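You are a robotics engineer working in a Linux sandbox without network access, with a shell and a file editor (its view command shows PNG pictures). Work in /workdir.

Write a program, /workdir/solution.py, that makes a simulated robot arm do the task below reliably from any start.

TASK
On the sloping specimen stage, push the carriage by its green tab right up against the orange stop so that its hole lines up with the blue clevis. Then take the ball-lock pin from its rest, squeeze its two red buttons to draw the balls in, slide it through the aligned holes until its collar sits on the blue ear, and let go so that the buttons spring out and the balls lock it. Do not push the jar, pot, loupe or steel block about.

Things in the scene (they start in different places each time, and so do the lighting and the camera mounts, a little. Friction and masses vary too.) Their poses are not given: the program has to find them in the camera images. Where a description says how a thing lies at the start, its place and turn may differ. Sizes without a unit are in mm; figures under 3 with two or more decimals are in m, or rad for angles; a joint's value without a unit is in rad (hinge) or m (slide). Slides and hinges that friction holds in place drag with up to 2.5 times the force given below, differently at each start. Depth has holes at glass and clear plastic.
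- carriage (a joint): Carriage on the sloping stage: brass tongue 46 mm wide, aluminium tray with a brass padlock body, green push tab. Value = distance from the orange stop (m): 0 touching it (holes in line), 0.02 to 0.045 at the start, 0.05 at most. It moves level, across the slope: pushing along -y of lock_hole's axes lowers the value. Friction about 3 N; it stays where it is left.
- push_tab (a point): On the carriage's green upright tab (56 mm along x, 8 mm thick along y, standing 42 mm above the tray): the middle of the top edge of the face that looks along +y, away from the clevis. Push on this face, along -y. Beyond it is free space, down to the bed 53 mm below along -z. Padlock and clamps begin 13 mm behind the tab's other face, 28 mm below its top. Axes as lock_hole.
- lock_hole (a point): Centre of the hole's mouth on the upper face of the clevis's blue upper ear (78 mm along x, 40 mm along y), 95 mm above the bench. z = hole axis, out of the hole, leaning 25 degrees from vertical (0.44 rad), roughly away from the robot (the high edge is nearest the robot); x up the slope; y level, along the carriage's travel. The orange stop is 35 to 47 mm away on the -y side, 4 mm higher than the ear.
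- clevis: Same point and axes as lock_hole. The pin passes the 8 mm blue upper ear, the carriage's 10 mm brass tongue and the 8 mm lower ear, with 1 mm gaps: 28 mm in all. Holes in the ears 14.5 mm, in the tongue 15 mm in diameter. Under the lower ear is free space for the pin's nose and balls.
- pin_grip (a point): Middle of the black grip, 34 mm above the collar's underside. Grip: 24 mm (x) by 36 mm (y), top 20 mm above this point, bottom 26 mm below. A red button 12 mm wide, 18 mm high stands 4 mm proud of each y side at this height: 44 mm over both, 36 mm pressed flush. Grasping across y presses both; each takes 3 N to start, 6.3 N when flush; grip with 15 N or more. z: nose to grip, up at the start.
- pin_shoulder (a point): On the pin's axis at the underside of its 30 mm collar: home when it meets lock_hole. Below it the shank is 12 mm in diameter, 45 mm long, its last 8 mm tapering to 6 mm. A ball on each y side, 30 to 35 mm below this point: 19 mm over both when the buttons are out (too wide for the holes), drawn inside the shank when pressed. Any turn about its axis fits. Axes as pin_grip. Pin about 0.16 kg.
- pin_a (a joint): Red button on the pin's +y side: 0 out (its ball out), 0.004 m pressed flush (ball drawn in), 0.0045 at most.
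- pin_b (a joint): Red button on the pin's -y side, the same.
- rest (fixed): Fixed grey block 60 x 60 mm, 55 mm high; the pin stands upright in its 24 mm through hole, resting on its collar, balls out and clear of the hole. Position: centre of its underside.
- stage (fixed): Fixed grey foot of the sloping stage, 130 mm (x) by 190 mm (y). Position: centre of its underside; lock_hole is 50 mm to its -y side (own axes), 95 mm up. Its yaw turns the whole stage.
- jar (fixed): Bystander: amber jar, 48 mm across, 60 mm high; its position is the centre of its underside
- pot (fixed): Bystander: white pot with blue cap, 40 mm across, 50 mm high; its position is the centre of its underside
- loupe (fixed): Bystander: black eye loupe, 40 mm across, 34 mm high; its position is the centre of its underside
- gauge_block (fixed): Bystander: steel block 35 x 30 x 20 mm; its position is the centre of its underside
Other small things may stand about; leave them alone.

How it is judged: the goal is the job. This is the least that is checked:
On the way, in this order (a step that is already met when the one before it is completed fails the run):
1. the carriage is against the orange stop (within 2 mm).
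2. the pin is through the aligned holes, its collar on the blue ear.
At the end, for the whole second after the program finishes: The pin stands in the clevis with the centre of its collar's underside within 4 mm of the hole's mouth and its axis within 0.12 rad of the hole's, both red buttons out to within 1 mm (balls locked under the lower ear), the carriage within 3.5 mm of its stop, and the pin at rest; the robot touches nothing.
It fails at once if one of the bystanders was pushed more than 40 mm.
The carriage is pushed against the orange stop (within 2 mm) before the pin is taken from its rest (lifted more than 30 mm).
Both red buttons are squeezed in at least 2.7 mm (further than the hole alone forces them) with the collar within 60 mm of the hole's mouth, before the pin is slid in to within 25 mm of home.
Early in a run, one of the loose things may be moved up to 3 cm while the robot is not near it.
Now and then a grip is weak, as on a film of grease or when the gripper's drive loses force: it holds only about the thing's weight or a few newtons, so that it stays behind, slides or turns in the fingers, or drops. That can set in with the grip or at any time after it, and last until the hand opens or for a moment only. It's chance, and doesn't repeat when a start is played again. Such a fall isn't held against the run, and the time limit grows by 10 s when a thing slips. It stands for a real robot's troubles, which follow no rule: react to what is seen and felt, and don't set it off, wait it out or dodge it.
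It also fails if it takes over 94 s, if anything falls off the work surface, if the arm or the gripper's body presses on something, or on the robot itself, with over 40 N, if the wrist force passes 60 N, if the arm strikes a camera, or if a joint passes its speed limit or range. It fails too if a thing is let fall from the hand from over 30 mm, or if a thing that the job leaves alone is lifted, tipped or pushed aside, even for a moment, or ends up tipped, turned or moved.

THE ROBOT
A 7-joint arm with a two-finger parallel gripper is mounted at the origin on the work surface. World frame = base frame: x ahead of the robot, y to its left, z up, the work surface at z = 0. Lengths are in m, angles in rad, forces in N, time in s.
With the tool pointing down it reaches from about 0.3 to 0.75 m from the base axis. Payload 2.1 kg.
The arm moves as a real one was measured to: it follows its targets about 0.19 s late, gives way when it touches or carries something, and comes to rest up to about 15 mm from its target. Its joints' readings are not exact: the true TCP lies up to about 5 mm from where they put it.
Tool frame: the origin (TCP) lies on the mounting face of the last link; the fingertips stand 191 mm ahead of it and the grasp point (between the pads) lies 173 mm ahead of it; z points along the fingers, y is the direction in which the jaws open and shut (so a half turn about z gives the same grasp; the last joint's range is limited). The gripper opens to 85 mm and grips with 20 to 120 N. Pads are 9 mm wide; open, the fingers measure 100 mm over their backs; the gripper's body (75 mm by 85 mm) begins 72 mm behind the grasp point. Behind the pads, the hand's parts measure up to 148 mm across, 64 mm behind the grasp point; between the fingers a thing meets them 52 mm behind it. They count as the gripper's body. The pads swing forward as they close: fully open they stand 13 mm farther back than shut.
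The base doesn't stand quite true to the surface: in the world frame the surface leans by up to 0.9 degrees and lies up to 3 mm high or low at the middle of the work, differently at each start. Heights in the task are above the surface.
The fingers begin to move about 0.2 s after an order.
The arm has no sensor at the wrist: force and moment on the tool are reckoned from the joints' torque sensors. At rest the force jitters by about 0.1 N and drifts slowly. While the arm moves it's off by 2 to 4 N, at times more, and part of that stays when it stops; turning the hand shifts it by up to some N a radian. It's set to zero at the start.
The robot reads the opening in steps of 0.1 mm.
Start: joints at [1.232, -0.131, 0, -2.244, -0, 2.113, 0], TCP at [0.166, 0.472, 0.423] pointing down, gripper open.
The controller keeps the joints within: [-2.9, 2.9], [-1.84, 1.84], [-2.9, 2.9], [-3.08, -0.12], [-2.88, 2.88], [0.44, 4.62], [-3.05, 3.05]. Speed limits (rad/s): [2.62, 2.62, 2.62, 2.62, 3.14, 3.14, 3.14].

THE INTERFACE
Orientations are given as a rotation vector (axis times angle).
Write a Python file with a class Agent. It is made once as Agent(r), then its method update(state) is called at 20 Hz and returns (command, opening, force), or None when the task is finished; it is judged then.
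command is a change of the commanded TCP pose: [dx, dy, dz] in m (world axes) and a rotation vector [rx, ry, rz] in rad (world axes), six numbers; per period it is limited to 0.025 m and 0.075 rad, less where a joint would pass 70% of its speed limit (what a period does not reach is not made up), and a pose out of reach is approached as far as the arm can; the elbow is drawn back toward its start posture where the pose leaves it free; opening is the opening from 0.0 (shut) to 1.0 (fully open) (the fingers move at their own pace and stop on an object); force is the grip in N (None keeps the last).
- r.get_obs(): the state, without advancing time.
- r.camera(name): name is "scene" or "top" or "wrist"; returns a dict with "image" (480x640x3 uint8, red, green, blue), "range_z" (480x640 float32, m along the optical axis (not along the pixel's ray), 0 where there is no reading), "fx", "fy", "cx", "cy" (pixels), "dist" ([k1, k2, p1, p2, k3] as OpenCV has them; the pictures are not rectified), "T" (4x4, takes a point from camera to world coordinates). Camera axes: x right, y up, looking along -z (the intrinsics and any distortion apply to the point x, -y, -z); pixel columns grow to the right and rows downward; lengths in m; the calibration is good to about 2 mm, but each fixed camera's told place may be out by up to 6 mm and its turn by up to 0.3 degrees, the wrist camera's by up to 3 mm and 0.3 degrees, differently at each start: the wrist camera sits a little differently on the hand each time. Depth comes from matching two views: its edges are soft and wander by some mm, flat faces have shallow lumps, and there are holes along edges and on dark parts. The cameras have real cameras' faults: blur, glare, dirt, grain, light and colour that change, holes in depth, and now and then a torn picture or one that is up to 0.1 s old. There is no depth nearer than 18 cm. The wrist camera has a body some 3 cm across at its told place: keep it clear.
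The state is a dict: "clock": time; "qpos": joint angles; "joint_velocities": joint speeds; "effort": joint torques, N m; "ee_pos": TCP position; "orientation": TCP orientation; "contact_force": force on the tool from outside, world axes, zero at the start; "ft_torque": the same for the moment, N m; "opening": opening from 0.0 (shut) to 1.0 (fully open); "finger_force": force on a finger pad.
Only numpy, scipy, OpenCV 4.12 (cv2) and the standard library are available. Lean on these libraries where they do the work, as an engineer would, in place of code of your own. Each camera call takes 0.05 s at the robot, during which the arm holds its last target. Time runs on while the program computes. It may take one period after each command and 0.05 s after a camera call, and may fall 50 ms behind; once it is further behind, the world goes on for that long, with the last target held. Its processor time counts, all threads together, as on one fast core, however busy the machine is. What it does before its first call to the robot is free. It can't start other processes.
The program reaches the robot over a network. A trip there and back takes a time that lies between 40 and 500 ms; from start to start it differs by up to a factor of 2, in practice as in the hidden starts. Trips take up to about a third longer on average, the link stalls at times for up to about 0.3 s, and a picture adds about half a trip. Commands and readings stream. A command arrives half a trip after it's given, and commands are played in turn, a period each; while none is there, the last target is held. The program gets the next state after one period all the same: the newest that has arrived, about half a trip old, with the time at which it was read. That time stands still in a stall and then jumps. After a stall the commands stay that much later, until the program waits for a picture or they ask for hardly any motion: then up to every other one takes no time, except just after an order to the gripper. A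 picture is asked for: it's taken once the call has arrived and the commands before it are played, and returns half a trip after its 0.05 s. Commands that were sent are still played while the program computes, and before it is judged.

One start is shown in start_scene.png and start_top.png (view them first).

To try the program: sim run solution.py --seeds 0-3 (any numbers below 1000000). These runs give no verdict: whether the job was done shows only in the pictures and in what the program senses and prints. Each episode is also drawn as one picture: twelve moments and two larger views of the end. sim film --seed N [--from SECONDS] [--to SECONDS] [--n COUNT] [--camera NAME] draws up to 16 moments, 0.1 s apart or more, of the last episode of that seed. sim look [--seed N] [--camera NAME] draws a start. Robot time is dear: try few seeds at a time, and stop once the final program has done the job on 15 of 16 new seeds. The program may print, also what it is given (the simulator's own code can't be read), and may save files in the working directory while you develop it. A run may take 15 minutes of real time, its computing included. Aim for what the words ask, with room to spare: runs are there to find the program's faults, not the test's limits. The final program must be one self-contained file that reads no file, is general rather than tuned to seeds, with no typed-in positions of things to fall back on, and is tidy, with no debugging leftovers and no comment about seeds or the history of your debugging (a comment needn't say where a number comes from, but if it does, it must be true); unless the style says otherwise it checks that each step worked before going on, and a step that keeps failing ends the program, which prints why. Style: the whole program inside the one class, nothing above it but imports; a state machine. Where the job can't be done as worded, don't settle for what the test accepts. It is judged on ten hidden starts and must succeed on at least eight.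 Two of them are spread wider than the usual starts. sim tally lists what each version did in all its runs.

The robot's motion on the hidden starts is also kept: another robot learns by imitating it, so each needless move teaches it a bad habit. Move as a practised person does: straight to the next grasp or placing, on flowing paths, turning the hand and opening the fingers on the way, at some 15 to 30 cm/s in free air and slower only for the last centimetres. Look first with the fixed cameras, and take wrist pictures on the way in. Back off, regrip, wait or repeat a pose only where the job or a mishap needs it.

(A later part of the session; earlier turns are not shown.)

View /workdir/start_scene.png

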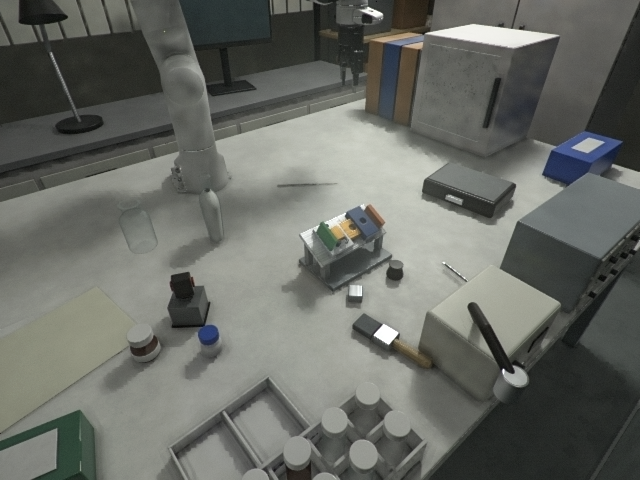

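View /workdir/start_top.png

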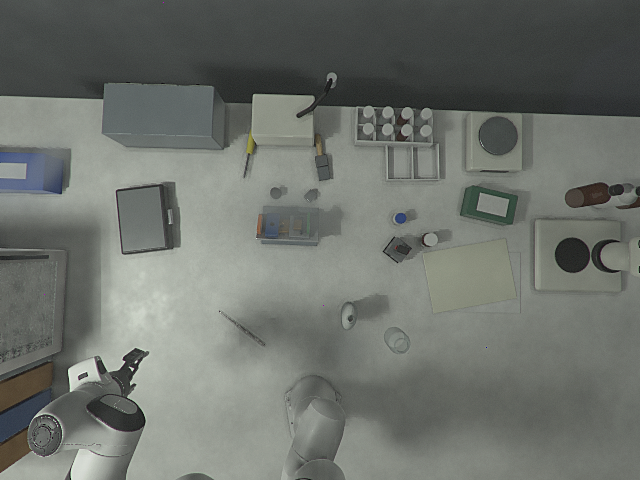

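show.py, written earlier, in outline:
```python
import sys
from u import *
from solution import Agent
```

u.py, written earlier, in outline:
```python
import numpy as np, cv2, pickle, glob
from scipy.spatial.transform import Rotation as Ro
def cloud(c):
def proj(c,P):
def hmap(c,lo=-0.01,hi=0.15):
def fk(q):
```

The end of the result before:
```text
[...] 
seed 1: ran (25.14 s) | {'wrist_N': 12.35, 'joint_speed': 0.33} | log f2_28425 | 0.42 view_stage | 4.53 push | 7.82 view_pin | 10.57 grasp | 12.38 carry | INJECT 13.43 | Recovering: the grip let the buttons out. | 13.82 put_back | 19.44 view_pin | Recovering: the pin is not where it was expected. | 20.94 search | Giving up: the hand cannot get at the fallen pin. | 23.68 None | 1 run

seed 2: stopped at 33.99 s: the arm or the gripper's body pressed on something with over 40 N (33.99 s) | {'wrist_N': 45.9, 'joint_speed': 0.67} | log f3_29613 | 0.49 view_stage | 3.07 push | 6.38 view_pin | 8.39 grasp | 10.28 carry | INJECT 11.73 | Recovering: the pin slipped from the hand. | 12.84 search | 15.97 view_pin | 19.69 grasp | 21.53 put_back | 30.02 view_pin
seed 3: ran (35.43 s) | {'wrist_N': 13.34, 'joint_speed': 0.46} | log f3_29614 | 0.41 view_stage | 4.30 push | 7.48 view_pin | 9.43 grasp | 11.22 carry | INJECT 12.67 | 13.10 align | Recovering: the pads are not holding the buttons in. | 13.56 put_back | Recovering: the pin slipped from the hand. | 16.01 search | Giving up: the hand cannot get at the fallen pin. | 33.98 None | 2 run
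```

```bash
cd /workdir; ls -t pics | head -5; python3 - <<'E'
import cv2,glob,os,numpy as np
f=sorted(glob.glob('/workdir/pics/film*'),key=os.path.getmtime)[-3:]
cv2.imwrite('/workdir/c.png',np.hstack([cv2.resize(cv2.imread(x),None,fx=.72,fy=.72,interpolation=cv2.INTER_AREA) for x in sorted(f)]));print(sorted(f))
E
python3 show.py f3_29613; sim film --seed 2 --from 19 --to 34 --n 16 --camera scene
```

View /workdir/c.png

View /workdir/a.png

```text
film_33_3.png
film_33_2.png
film_31_1.png
film_30_7.png
film_29_7.png
['/workdir/pics/film_31_1.png', '/workdir/pics/film_33_2.png', '/workdir/pics/film_33_3.png']
picture: /workdir/pics/part_3_2.png
```

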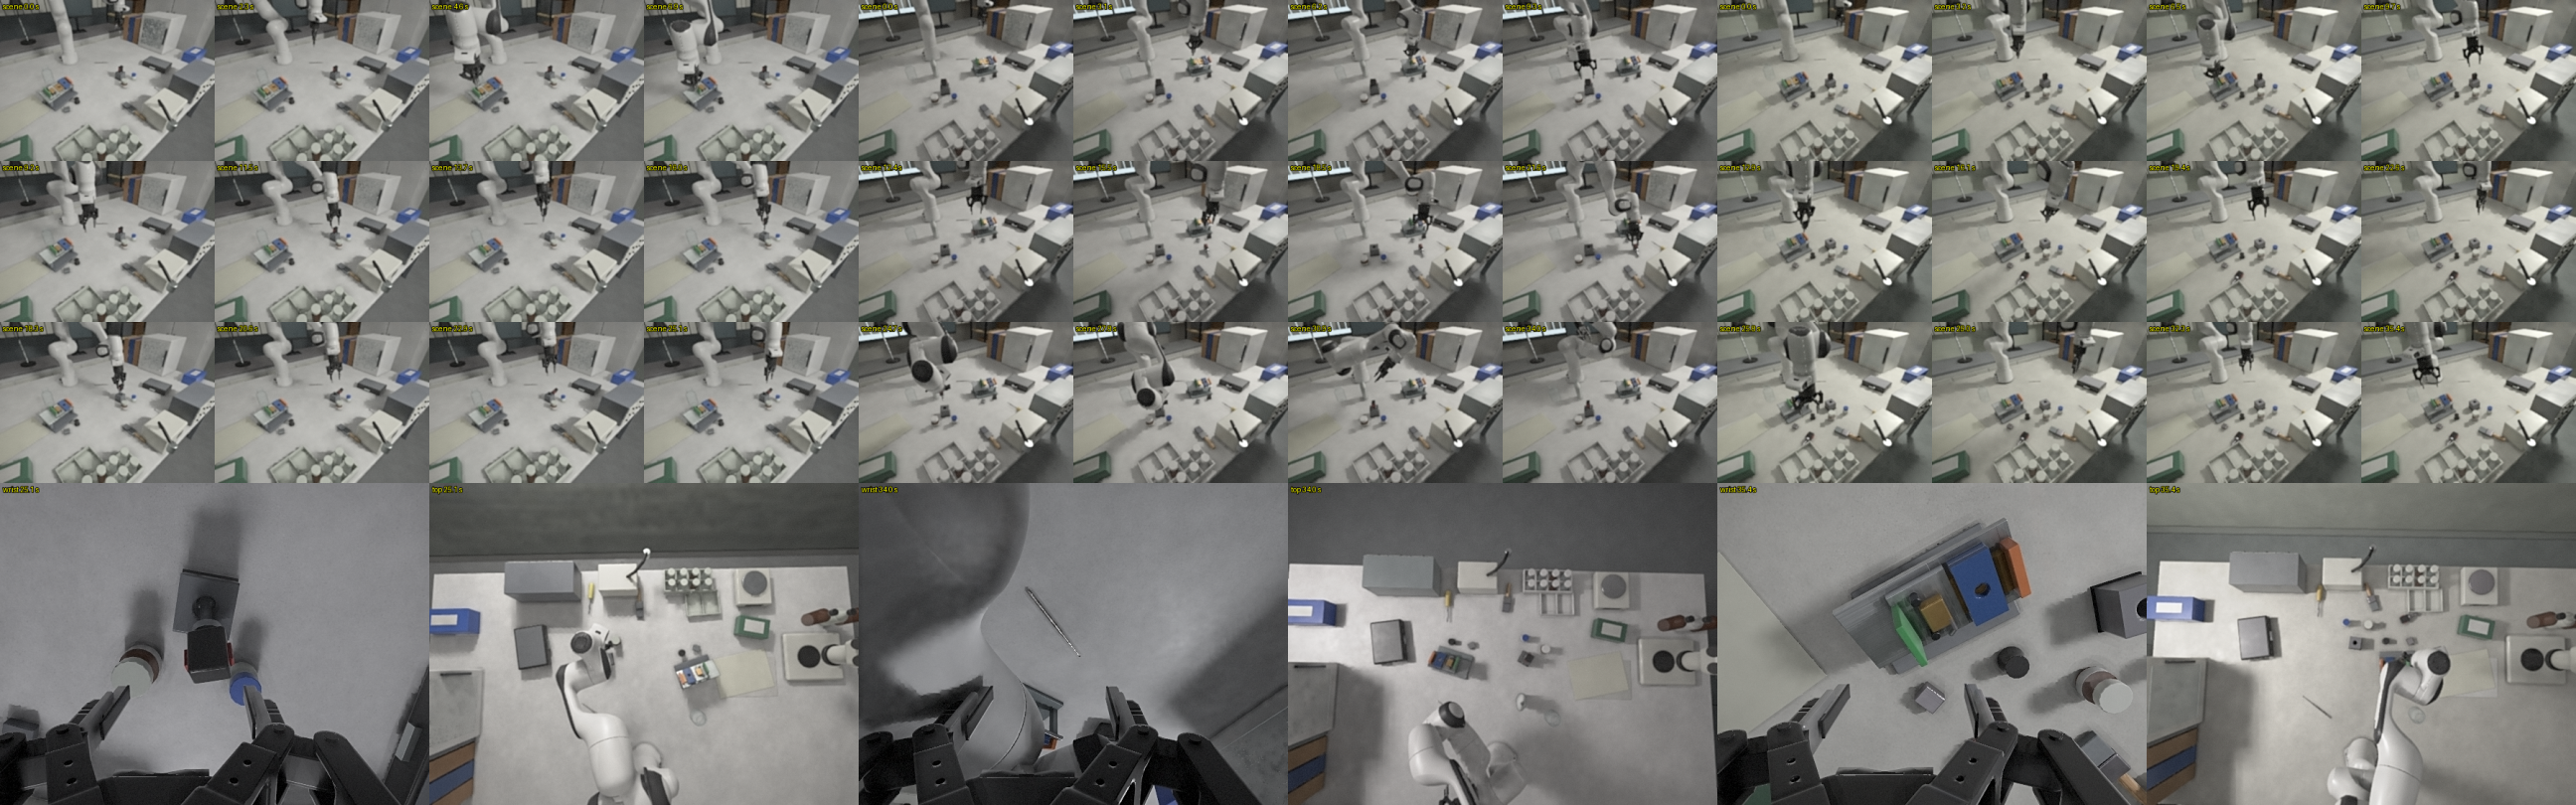

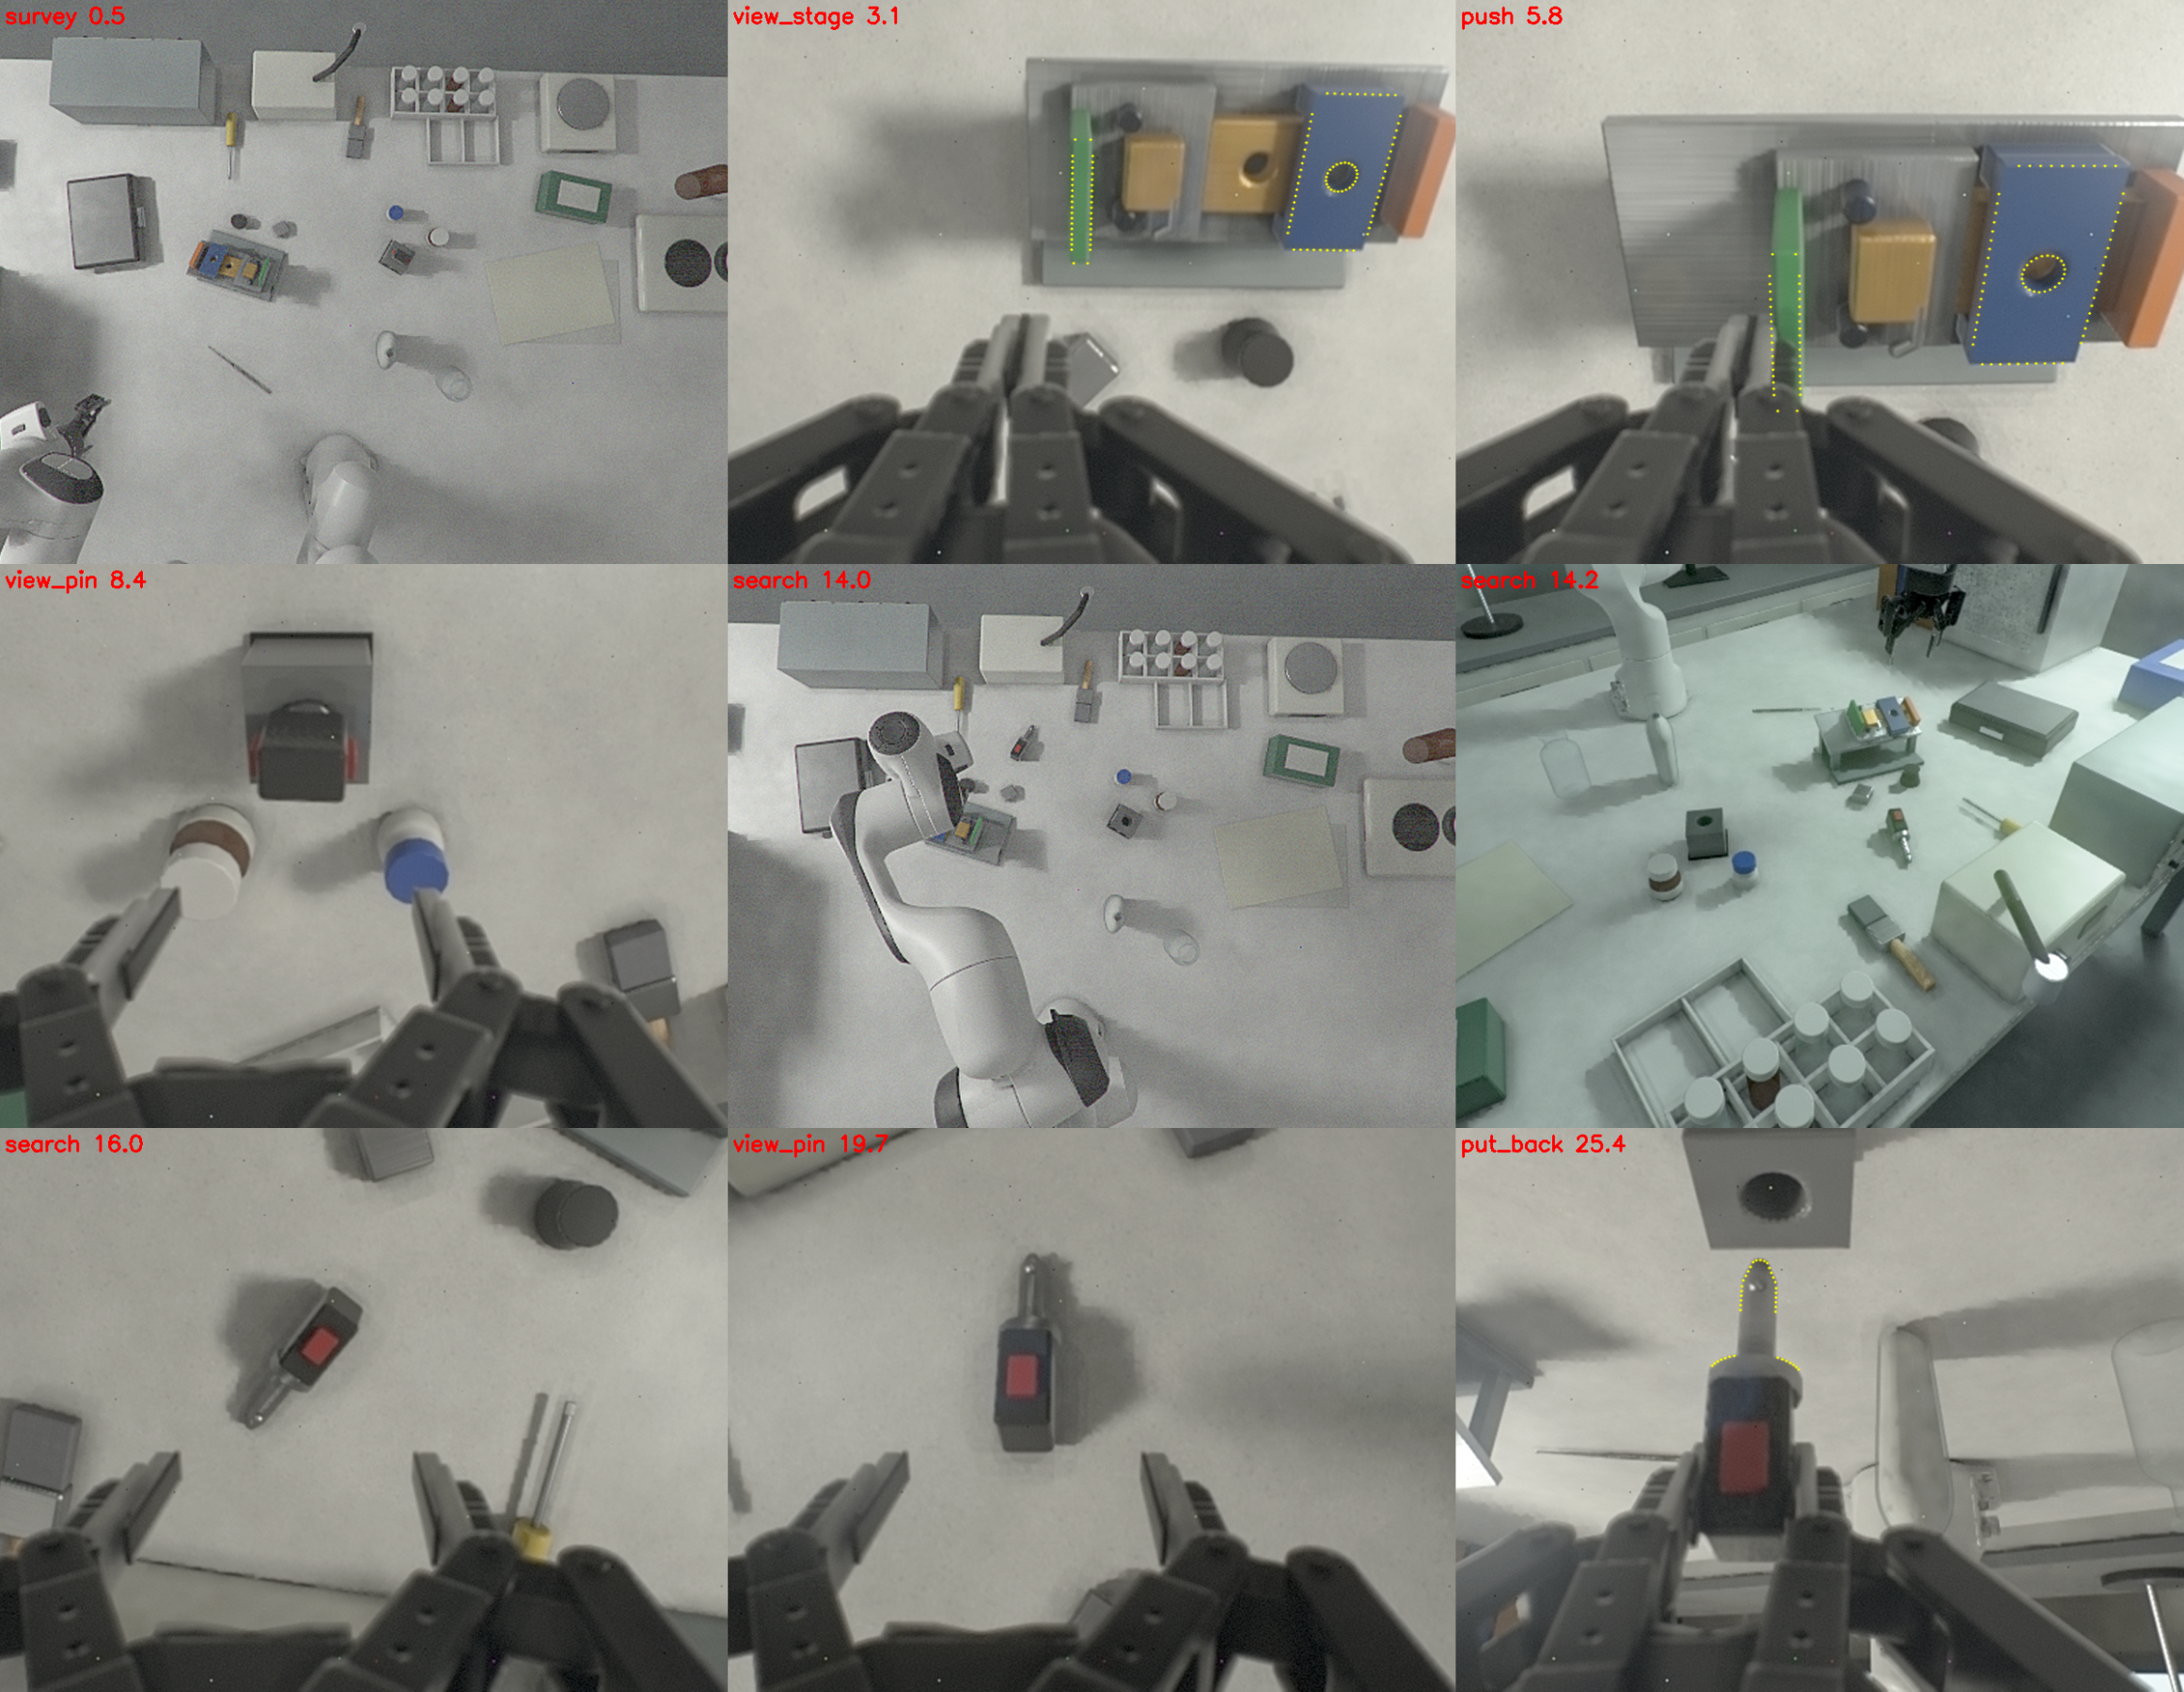

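```bash
cd /workdir; cat > show2.py <<'E'
from show import *
ims=[]
for tag in sys.argv[1:]:
  for f in sorted(glob.glob('d/%s*.pk'%tag)):
    log,pics=pickle.load(open(f,'rb'))
    for n,p,o,d in pics[5:]:
        im=cv2.resize(overlay(p),(480,360),interpolation=cv2.INTER_AREA);cv2.putText(im,'%s %s %.1f'%(f[2:-3],n,o['clock']),(5,20),0,.6,(0,0,255),2);ims.append(im)
ims+=[0*ims[0]]*(-len(ims)%5)
cv2.imwrite('a.png',np.vstack([np.hstack(ims[i:i+5]) for i in range(0,len(ims),5)]))
E
python3 show2.py f2 f3_29614; python3 - <<'E'
from u import *
log,pics=pickle.load(open('d/f3_29613.pk','rb'))
for l in log[300::10]:print('%.1f'%l['st']['clock'],l['state'],l['st']['qpos'].round(2),((l['st']['ee_pos']-l['target'][:3,3])*1e3).round())
log,pics=pickle.load(open(glob.glob('d/f2*.pk')[0],'rb'));R=pics[-1][3]['rest']
for l in log:
  if l['state']=='put_back' and l['st']['clock']>16.3:print('%.2f'%l['st']['clock'],((l['wp']-R[:3,3])*1e3).round(),l['st']['contact_force'].round(1),round(l['st']['opening']*85,1),round(l['st']['finger_force'],1))
E
sim film --seed 1 --from 13.3 --to 20.5 --n 16 --camera wrist
```

View /workdir/a.png

View /workdir/pics/part_4_1.png

```text
17.4 view_pin [ 0.21  0.5   0.06 -1.6  -0.27  2.08 -0.47] [ 33. -18.  12.]
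17.9 view_pin [ 0.26  0.46  0.06 -1.73 -0.44  2.2  -0.75] [38. -6. 12.]
18.4 view_pin [ 0.3   0.41  0.03 -1.89 -0.61  2.35 -1.  ] [38.  3. 12.]
18.9 view_pin [ 0.33  0.36 -0.01 -2.04 -0.83  2.55 -1.24] [32. 10.  9.]
19.8 grasp [ 0.35  0.34 -0.08 -2.15 -1.06  2.74 -1.44] [-8. -2.  2.]
20.3 grasp [ 0.37  0.38 -0.12 -2.12 -1.07  2.77 -1.43] [-34.   5.  50.]
20.8 grasp [ 0.39  0.58 -0.19 -1.99 -1.09  2.85 -1.38] [-7. -3.  1.]
21.3 grasp [ 0.4   0.61 -0.2  -1.97 -1.08  2.86 -1.38] [  1.  -1. -10.]
21.8 put_back [ 0.43  0.61 -0.23 -1.97 -1.06  2.87 -1.4 ] [  4.   2. -54.]
22.3 put_back [ 0.44  0.48 -0.22 -2.   -0.91  2.8  -1.58] [ 11.   2. -95.]
22.8 put_back [ 0.41  0.29 -0.16 -2.04 -0.71  2.65 -1.81] [  4.  73. -36.]
23.3 put_back [ 0.2   0.2  -0.09 -2.04 -0.16  2.41 -2.4 ] [-18. 101. -32.]
23.8 put_back [-0.04  0.29 -0.1  -1.74  0.14  1.77 -2.8 ] [-23.  98.  12.]
24.3 put_back [-0.26  0.63 -0.1  -1.25  0.19  1.17 -2.96] [-2. 22. 48.]
24.8 put_back [-0.33  0.77 -0.05 -1.19  0.17  1.16 -2.98] [ 1. -3.  9.]
25.6 put_back [-0.34  0.77 -0.02 -1.22  0.16  1.19 -2.98] [-4.  1. -0.]
26.2 put_back [-0.36  0.79 -0.01 -1.22  0.15  1.22 -2.98] [ 0.  1. 21.]
26.7 put_back [-0.36  0.82  0.01 -1.24  0.14  1.27 -2.98] [-1.  1. 21.]
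27.1 put_back [-0.37  0.84  0.02 -1.25  0.13  1.3  -2.98] [-5.  1. 10.]
27.7 put_back [-0.37  0.87  0.03 -1.25  0.13  1.33 -2.98] [-4.  2. -6.]
28.2 put_back [-0.38  0.87  0.03 -1.25  0.13  1.33 -2.98] [-6. -5. -5.]
28.7 put_back [-0.39  0.87  0.06 -1.24  0.08  1.32 -2.99] [-11. -55. -35.]
29.2 put_back [-0.63  0.94  0.67 -1.23 -0.5   1.17 -3.03] [ 13. -43. -33.]
29.7 put_back [-0.88  1.35  1.5  -1.36 -1.31  0.77 -3.05] [ 39. -33. -38.]
30.1 view_pin [-0.95  1.67  1.84 -1.73 -1.55  0.49 -3.05] [-11.  29. -33.]
30.6 view_pin [-0.99  1.69  1.88 -2.02 -1.52  0.45 -3.05] [-43.  69.  -9.]
31.2 view_pin [-0.97  1.69  1.88 -2.29 -1.33  0.45 -3.05] [-106.  149.   -9.]
31.7 view_pin [-0.86  1.73  1.92 -2.52 -1.18  0.45 -3.05] [-185.  233.  -12.]
32.2 view_pin [-0.67  1.82  2.03 -2.69 -0.98  0.45 -3.05] [-280.  298.    4.]
32.7 view_pin [-0.34  1.82  2.26 -2.72 -0.74  0.45 -3.05] [-370.  342.   56.]
16.33 [ 5. -0. 31.] [-7.3 -0.1 -2.5] 42.5 3.2
16.39 [ 5. -0. 30.] [-7.  -0.1 -2.7] 42.5 3.2
16.44 [ 4. -0. 29.] [-6.9 -0.1 -2.1] 42.5 3.2
16.48 [ 3. -0. 28.] [-7.1 -0.1 -2.2] 42.5 3.2
16.54 [ 2. -1. 26.] [-7.1  0.4 -1.5] 42.5 3.2
16.58 [ 1. -1. 23.] [-6.8  0.1 -1.7] 42.5 3.2
16.64 [ 0. -1. 20.] [-6.9  0.8 -1.5] 42.5 3.2
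16.68 [ 0. -1. 18.] [-7.3  0.1 -1.1] 42.5 3.2
16.74 [-0. -2. 14.] [-7.   0.3 -1.2] 42.5 3.2
16.79 [-0. -2. 10.] [-6.8 -0.3 -1.8] 42.5 3.2
16.84 [-0. -2.  7.] [-6.8  0.4 -1.8] 42.5 3.2
16.88 [-0. -2.  4.] [-6.5  0.1 -2.1] 42.5 3.2
16.94 [-0. -2.  0.] [-6.7  0.3 -2. ] 42.5 3.2
16.99 [-0. -1. -3.] [-7.  -0.2 -1.9] 42.5 3.2
17.02 [-0. -1. -5.] [-6.9 -0.4 -1.6] 42.5 3.2
17.09 [-0. -1. -9.] [-6.6 -0.1 -2. ] 42.5 3.2
17.12 [ -0.  -1. -11.] [-6.8  0.7 -1.6] 42.5 3.2
17.19 [  2.   0. -13.] [-6.6  1.8  3.3] 42.5 3.0
17.24 [  4.   1. -14.] [-6.6  0.9  3.5] 42.5 3.3
17.28 [  5.   1. -14.] [-6.5  0.5  4.2] 42.5 3.2
17.34 [  6.   2. -14.] [-6.3  0.4  3.7] 42.5 3.2
17.36 [  7.   2. -14.] [-5.9  0.5  4.3] 42.5 3.2
17.43 [  9.   2. -16.] [-5.9  0.6  5.3] 42.5 3.1
17.48 [ 10.   3. -17.] [-5.5  1.   5.4] 42.5 3.1
17.52 [ 10.   3. -18.] [-5.4  0.5  5.4] 42.5 3.1
17.57 [ 11.   3. -20.] [-5.6  1.2  5.3] 42.5 3.1
17.62 [ 11.   4. -22.] [-5.6  1.5  5.4] 42.5 3.1
17.69 [ 10.   4. -25.] [-5.1  1.7  4.3] 42.5 3.1
17.74 [  9.   4. -27.] [-5.5  2.1  4.2] 42.5 3.1
17.79 [  9.   4. -27.] [-5.7  1.9  4.2] 42.5 3.1
17.83 [  9.   4. -27.] [-5.6  2.1  4.7] 42.5 3.2
17.89 [  9.   4. -27.] [-5.5  2.1  4.8] 42.5 3.2
17.93 [  8.   4. -27.] [-5.6  2.   4.1] 42.5 3.1
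17.99 [  8.   3. -27.] [-6.   2.1  2.6] 42.5 3.1
18.04 [  7.   3. -26.] [-6.1  2.1  1.4] 42.5 3.2
18.09 [  6.   3. -26.] [-5.9  1.8  0.6] 42.5 3.2
18.14 [  5.   3. -26.] [-5.7  1.3 -0.1] 42.5 3.2
18.18 [  5.   3. -26.] [-5.8  1.3 -0.5] 42.5 3.2
18.23 [  4.   2. -26.] [-5.9  0.7 -1.3] 42.5 3.3
18.29 [  4.   2. -26.] [-5.7  0.6 -2.4] 42.5 3.3
18.34 [  3.   2. -25.] [-5.9  0.7 -2.3] 42.5 3.3
18.39 [  3.   2. -25.] [-5.9  0.6 -2.7] 42.5 3.3
18.44 [  4.   2. -24.] [-6.7  0.6 -2.5] 42.5 3.3
18.49 [  4.   1. -23.] [-6.9  0.4 -2.7] 42.5 3.3
18.54 [  5.   1. -21.] [-6.8  0.3 -2.7] 42.5 3.3
18.59 [  6.   1. -20.] [-6.7  0.2 -3. ] 42.5 3.3
18.64 [  6.   1. -19.] [-6.3 -0.  -2.4] 42.5 3.3
18.69 [ 4. -0. 61.] [-6.1 -0.  -2.6] 42.5 3.3
18.73 [ 4. -0. 61.] [-6.1 -0.3 -3.1] 42.5 3.3
18.77 [ 4. -0. 61.] [-6.3  0.  -3. ] 42.5 3.3
18.84 [ 4. -0. 61.] [-6.4 -0.1 -3.1] 42.5 3.3
18.88 [ 4. -0. 61.] [-6.2 -0.3 -1.4] 46.1 0.0
18.93 [ 4. -0. 61.] [-6.3 -0.4 -0.8] 53.4 0.0
18.98 [ 4. -0. 61.] [-6.2 -0.6 -1.1] 60.9 0.0
19.04 [ 4.  0. 61.] [-6.4 -0.9 -1.8] 65.9 0.0
19.07 [ 4.  0. 62.] [-6.4 -0.9 -1.7] 66.0 0.0
19.13 [ 4.  1. 63.] [-6.3 -0.8 -1.8] 66.0 0.0
19.19 [ 4.  1. 65.] [-6.4 -0.4 -2.1] 66.0 0.0
19.23 [ 4.  1. 69.] [-6.  -0.8 -2.4] 66.0 0.0
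19.29 [ 5.  0. 76.] [-5.2  0.1 -3.3] 66.0 0.0
19.34 [ 5.  0. 84.] [-5.5  0.5 -2.8] 66.0 0.0
19.39 [ 7. -0. 94.] [-5.1 -0.6 -2.8] 66.0 0.0
picture: /workdir/pics/part_4_1.png
```

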